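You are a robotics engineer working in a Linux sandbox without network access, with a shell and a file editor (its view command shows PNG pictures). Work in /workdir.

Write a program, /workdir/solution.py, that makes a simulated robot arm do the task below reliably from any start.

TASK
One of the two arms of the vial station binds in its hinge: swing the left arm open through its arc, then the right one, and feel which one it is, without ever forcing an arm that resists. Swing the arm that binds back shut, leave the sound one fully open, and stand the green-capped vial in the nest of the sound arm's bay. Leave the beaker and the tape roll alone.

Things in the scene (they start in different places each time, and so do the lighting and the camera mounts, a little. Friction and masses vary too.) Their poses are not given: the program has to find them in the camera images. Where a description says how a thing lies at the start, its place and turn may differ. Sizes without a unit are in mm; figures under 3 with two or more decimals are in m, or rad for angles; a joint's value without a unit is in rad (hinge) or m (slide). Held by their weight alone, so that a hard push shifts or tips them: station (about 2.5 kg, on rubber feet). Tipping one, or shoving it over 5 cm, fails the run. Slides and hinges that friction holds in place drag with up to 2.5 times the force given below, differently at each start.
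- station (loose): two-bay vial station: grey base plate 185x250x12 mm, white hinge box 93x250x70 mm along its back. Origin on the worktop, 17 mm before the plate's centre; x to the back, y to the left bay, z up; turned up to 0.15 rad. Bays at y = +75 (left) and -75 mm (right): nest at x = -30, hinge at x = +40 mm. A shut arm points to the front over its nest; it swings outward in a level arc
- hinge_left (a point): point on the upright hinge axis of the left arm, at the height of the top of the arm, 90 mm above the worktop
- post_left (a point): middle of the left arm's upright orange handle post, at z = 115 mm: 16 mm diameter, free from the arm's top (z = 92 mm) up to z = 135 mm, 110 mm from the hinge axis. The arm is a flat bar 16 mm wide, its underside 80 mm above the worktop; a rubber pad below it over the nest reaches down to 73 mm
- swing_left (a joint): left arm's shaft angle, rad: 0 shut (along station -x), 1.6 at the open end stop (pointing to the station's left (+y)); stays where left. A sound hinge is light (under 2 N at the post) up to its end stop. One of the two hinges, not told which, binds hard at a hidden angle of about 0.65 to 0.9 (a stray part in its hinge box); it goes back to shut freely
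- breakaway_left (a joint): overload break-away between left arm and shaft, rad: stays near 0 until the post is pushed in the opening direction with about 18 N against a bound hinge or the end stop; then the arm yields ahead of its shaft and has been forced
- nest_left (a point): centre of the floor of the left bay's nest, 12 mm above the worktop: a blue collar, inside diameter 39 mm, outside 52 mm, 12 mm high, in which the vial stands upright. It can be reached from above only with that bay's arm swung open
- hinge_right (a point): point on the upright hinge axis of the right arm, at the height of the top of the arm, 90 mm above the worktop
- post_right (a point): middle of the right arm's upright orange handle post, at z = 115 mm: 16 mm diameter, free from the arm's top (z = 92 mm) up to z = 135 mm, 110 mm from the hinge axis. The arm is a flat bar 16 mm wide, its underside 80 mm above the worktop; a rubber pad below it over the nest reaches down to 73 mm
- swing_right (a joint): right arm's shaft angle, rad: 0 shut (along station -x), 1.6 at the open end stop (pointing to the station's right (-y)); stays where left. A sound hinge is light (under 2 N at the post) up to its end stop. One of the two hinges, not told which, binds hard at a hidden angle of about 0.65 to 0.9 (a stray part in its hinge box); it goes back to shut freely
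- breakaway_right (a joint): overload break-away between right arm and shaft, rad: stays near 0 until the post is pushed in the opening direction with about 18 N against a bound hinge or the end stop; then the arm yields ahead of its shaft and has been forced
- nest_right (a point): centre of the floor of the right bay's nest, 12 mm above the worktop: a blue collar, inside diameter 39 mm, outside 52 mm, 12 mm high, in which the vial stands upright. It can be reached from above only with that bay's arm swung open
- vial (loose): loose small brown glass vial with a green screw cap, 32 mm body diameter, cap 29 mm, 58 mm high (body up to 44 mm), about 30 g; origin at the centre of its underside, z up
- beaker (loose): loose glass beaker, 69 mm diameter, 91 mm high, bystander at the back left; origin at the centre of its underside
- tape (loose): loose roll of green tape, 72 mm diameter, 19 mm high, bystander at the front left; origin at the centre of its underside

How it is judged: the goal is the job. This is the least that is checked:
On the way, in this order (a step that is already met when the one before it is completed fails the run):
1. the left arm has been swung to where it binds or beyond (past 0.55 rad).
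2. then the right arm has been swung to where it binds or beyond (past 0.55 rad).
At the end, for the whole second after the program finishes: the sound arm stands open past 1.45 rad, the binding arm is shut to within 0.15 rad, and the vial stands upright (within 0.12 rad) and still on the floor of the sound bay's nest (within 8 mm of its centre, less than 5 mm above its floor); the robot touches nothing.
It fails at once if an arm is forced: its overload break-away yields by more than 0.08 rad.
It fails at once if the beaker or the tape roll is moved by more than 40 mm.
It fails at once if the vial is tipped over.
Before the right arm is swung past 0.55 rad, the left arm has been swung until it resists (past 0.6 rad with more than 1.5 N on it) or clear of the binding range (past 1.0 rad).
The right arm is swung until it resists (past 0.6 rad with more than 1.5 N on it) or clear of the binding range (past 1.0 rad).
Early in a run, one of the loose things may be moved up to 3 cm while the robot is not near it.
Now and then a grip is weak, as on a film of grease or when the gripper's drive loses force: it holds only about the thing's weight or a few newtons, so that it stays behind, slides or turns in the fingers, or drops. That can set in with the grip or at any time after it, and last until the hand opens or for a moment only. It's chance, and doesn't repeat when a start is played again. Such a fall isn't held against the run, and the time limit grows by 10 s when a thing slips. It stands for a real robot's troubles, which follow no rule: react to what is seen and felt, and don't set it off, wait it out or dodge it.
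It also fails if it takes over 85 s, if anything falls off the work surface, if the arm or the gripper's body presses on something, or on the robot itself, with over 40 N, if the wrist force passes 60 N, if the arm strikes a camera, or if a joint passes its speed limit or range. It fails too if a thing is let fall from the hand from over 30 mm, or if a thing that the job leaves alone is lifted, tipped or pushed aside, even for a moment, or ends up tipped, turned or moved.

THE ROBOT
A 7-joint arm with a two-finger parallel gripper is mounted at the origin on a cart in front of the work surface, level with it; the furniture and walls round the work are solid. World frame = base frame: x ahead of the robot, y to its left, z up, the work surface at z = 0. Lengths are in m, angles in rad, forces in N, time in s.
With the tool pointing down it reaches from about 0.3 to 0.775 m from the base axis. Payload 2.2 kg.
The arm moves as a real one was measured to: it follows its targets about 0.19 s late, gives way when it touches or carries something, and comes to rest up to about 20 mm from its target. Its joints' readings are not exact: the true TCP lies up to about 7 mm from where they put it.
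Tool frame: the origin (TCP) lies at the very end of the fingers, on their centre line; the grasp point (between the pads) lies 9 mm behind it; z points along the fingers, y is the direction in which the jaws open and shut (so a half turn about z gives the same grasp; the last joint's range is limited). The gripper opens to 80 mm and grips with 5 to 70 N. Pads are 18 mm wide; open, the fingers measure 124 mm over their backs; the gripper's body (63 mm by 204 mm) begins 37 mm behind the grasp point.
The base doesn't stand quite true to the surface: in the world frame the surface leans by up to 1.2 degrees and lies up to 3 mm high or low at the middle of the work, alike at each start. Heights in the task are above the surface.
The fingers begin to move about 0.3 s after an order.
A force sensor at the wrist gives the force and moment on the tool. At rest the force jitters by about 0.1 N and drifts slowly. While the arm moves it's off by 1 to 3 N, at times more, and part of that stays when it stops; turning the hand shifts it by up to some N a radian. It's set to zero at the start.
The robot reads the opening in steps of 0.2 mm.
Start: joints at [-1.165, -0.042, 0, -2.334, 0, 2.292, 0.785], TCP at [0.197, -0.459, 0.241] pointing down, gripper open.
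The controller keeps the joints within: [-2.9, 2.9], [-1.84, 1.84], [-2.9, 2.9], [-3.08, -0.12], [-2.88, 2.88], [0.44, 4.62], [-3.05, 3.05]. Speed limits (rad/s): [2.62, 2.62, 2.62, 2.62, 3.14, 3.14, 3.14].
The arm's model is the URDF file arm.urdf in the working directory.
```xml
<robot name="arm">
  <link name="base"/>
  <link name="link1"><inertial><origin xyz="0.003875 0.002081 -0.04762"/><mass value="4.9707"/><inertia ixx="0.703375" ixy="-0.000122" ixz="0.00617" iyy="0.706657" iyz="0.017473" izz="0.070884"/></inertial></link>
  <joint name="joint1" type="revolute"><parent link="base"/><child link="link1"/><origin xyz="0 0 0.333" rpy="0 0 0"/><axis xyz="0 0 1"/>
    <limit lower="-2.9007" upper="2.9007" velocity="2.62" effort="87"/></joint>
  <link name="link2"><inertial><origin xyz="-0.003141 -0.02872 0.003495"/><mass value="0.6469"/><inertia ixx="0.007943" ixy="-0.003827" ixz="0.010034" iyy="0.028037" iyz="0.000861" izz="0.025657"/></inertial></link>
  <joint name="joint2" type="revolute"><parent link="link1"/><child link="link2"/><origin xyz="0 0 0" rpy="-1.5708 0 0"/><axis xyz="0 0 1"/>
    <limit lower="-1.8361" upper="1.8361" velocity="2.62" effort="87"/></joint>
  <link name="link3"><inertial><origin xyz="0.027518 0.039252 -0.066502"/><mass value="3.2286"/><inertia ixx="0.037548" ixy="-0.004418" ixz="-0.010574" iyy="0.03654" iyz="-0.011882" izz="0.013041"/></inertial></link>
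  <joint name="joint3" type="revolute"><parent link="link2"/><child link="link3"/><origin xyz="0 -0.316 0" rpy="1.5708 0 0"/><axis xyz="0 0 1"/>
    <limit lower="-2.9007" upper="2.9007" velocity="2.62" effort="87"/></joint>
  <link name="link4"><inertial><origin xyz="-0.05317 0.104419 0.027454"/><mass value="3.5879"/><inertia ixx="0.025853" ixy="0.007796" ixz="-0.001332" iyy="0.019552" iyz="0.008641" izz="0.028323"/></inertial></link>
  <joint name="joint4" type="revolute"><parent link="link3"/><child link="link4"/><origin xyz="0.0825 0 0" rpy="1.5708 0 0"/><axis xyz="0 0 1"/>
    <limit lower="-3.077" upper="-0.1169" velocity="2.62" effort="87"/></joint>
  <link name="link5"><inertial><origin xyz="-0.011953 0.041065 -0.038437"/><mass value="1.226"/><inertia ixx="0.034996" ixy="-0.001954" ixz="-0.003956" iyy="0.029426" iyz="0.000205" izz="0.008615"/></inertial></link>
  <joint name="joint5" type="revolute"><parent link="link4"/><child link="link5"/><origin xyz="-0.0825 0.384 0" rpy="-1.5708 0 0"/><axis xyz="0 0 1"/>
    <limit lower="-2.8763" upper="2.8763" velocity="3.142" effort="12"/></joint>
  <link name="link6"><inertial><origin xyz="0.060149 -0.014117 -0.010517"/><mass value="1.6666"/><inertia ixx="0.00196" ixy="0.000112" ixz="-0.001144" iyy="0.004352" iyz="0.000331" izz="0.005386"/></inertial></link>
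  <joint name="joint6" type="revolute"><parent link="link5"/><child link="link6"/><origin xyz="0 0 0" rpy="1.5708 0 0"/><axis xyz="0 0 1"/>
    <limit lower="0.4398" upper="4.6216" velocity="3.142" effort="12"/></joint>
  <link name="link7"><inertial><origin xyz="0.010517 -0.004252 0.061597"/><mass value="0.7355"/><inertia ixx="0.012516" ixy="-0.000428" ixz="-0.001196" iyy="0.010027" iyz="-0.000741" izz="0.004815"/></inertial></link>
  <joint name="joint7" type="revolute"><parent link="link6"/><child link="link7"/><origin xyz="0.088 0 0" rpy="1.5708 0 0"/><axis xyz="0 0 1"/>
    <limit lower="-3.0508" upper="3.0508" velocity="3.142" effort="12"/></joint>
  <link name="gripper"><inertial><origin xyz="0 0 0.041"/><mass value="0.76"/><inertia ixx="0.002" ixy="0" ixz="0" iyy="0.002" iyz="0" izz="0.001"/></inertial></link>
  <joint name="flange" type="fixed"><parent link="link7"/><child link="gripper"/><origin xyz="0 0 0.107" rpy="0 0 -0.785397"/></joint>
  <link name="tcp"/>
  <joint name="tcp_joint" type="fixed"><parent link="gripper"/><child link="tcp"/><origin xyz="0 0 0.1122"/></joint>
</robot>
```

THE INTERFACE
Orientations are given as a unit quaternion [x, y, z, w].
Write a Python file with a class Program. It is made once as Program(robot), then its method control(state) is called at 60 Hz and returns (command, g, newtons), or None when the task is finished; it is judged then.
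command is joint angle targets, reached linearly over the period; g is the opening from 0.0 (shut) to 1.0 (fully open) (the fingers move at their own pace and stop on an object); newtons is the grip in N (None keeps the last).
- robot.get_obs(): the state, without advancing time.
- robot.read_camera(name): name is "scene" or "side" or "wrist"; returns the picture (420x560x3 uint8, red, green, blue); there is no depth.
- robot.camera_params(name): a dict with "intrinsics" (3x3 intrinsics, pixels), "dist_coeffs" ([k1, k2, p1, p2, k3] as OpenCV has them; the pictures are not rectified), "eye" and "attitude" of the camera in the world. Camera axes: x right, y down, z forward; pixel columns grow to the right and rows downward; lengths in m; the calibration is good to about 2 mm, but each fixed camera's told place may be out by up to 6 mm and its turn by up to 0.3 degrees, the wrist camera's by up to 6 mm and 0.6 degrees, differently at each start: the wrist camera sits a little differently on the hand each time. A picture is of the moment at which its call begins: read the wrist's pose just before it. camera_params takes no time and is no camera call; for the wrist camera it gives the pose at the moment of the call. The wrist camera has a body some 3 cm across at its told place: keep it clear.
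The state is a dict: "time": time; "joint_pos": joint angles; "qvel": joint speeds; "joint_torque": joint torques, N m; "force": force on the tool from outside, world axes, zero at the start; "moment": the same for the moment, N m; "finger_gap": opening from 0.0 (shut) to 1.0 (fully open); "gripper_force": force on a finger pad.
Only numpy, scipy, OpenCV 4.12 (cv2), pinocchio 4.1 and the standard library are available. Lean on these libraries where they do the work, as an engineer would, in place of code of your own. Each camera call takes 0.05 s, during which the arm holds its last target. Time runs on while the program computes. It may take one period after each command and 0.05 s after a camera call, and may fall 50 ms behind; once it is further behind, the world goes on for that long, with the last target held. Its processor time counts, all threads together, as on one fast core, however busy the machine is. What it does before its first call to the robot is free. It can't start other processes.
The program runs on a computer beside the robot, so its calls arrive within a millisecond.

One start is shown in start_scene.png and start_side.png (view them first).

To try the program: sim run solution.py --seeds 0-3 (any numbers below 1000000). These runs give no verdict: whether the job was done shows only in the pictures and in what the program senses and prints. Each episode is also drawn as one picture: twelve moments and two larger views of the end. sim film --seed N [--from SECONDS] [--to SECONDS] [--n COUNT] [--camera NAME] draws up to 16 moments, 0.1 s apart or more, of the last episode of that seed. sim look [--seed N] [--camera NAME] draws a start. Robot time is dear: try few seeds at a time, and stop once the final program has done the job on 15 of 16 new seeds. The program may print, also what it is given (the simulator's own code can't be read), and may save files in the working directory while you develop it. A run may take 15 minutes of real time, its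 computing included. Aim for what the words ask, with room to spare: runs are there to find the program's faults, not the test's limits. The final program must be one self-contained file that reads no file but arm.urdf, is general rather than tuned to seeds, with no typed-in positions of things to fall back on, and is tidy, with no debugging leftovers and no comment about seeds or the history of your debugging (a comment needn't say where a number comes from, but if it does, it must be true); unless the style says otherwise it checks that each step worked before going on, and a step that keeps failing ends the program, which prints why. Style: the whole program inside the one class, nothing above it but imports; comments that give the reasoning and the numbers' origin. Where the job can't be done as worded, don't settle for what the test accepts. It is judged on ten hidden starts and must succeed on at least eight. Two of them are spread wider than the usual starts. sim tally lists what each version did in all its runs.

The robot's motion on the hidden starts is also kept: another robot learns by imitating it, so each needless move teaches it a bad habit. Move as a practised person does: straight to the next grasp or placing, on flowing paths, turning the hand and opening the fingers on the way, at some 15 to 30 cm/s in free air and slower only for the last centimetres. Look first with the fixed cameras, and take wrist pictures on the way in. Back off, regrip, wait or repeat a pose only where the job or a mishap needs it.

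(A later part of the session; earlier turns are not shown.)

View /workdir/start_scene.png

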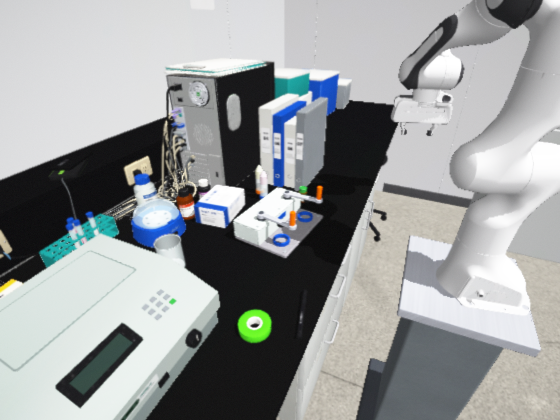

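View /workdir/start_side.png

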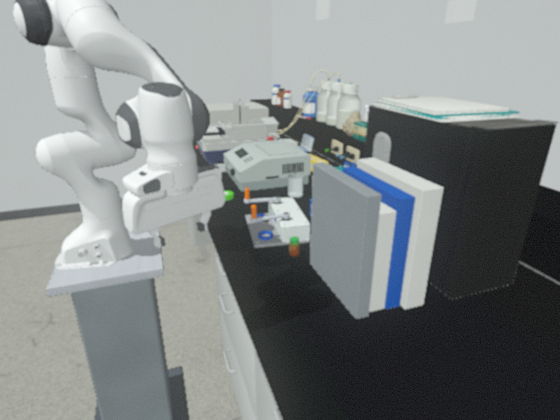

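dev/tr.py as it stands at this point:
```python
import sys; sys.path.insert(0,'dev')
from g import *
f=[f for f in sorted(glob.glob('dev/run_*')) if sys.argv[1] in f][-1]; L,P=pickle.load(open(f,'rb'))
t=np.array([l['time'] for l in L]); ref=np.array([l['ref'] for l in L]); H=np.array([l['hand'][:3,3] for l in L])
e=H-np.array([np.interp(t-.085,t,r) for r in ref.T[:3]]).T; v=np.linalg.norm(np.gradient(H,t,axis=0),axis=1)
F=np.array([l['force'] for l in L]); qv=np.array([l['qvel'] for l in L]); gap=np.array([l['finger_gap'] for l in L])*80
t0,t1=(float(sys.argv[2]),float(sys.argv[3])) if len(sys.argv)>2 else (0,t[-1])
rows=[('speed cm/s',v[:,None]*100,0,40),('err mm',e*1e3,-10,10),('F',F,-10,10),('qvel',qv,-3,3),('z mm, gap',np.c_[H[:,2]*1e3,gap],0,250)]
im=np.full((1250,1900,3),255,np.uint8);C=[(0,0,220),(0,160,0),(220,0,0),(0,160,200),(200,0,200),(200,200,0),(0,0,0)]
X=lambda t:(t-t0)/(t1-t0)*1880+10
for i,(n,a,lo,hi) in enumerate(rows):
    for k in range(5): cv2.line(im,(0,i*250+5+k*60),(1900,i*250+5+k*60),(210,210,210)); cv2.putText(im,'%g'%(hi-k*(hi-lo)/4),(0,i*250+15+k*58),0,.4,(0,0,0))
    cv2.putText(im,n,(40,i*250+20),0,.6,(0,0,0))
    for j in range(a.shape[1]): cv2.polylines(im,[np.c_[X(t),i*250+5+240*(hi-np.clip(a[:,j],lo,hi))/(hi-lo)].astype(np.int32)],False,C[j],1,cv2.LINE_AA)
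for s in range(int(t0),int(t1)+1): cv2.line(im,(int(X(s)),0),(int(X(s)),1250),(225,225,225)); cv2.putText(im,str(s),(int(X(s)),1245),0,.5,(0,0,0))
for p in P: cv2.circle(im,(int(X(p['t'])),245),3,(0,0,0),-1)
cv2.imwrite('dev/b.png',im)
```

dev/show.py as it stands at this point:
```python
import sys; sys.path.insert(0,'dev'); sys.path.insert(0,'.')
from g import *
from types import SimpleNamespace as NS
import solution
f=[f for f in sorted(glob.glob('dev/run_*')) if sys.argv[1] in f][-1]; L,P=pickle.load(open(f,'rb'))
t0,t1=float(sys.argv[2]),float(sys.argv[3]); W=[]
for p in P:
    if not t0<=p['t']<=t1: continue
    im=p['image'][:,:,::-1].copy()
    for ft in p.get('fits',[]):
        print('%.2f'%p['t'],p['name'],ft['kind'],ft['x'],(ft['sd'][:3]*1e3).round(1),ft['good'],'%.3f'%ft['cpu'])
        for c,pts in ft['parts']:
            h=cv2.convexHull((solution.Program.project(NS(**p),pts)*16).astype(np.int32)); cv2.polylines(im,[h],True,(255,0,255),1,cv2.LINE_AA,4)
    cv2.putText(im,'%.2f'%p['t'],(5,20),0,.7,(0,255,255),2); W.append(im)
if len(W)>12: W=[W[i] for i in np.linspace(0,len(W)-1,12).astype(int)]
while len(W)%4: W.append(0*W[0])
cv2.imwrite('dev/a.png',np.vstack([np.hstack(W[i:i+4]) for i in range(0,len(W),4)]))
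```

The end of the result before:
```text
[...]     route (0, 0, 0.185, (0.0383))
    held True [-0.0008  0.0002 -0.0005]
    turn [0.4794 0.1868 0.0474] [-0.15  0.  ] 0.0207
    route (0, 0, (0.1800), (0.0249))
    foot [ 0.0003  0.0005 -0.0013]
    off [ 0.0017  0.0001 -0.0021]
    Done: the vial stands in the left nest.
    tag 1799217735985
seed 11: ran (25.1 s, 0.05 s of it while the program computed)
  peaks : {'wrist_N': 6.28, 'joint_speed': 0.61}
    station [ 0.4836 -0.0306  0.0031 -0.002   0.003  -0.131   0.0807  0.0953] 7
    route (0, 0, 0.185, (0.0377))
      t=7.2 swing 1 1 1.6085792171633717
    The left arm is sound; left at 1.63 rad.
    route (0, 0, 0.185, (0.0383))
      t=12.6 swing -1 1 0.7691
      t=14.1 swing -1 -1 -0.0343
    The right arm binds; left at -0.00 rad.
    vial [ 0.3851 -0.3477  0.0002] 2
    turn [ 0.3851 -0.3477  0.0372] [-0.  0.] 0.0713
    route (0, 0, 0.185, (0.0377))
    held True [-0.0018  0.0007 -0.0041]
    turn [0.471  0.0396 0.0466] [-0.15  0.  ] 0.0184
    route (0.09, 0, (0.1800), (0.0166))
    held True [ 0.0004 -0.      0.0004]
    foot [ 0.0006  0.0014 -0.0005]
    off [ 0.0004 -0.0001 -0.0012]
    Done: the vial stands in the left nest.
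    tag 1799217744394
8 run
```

```bash
cd /workdir; python3 dev/tr.py 25170; python3 dev/show.py 44394 14.5 18.7 | cut -c1-170; python3 dev/show.py 25170 15.2 19 | cut -c1-170
```

View /workdir/dev/a.png

View /workdir/dev/b.png

```text
14.85 wrist station_parts [ 0.4907 -0.0391  0.0002 -0.0245 -0.0308 -0.138   1.6282 -0.0011] [0.2 0.1 0.2] {1, 2, 3} 0.048
14.95 side <lambda> [-0.0052  0.0023] [1.  1.3] {0, 2, 3} 0.016
14.95 side <lambda> [0.0005 0.0135] [1.7 3.1] {1, 3} 0.012
15.33 wrist vial_parts [ 0.3844 -0.3523  0.0074] [1.7 3.5 3.2] {0} 0.015
15.60 wrist vial_parts [ 0.3857 -0.3506  0.0104] [1.  1.8 1.9] {0} 0.008
15.87 wrist vial_parts [ 0.385  -0.3509  0.0113] [0.8 1.  1.6] {0} 0.008
16.13 wrist vial_parts [ 0.3841 -0.3518  0.0119] [0.7 0.5 1.5] {0} 0.012
16.40 wrist vial_parts [ 0.3843 -0.3504  0.0099] [0.6 0.2 1.3] {0} 0.008
16.67 wrist vial_parts [ 0.3836 -0.3489  0.0071] [0.6 0.2 1. ] {0} 0.004
17.75 wrist <lambda> [-0.0018  0.0007 -0.0041] [0.3 0.1 0.3] {0} 0.008
18.35 wrist <lambda> [-0.0002 -0.     -0.0002] [0.4 0.1 0.3] {0} 0.008
18.35 wrist station_parts [ 0.4907 -0.0391  0.0002 -0.0245 -0.0308 -0.138   1.6282 -0.0011] [3. 3. 3.] set() 0.004
18.60 wrist <lambda> [ 0. -0.  0.] [0.3 0.1 0.3] {0} 0.004
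18.60 wrist station_parts [ 0.4907 -0.0391  0.0002 -0.0245 -0.0308 -0.138   1.6282 -0.0011] [3.1 3.1 3.1] set() 0.000
15.22 wrist station_parts [ 0.5274  0.0549 -0.0007 -0.0184 -0.0376  0.0876  1.6341  0.0015] [0.2 0.2 0.3] {1, 2, 3} 0.036
15.32 side <lambda> [-0.0077  0.006 ] [1.  1.3] {0, 2, 3} 0.019
15.32 side <lambda> [-0.006   0.0151] [1.6 3. ] {1, 2, 3} 0.028
15.47 wrist vial_parts [ 0.5325 -0.1969 -0.0007] [12. 12.  5.] set() 0.000
15.73 wrist vial_parts [ 0.5377 -0.195   0.0062] [0.2 1.6 1.8] {0} 0.011
16.00 wrist vial_parts [ 0.5372 -0.1967  0.0056] [0.2 0.8 1.4] {0} 0.008
16.27 wrist vial_parts [ 0.5365 -0.1971  0.0059] [0.5 0.3 1.4] {0} 0.007
16.53 wrist vial_parts [ 0.5365 -0.1971  0.0059] [1.  1.  1.6] set() 0.000
16.80 wrist vial_parts [ 0.5365 -0.1971  0.0059] [1.2 1.2 1.8] set() 0.000
17.90 wrist <lambda> [-0.0041  0.0021 -0.0044] [0.3 0.2 0.3] {0} 0.008
18.43 wrist <lambda> [-0.0005  0.0003 -0.0004] [0.3 0.2 0.2] {0} 0.007
18.43 wrist station_parts [ 0.5223  0.0592 -0.0054 -0.0189 -0.0377  0.0871  1.6342  0.0021] [0.9 1.9 1.4] {3} 0.024
18.70 wrist <lambda> [-0.0001  0.0001 -0.0001] [0.3 0.2 0.2] {0} 0.007
18.70 wrist station_parts [ 0.5221  0.0588 -0.0088 -0.0199 -0.0392  0.0877  1.6345  0.0029] [0.7 1.3 1.2] {3} 0.031
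18.97 wrist <lambda> [-0.0003  0.0001 -0.0004] [0.3 0.2 0.3] {0} 0.004
18.97 wrist station_parts [ 0.5236  0.0583 -0.0092 -0.0178 -0.0396  0.0838  1.6343  0.0027] [0.4 0.7 0.8] {2, 3} 0.024
```

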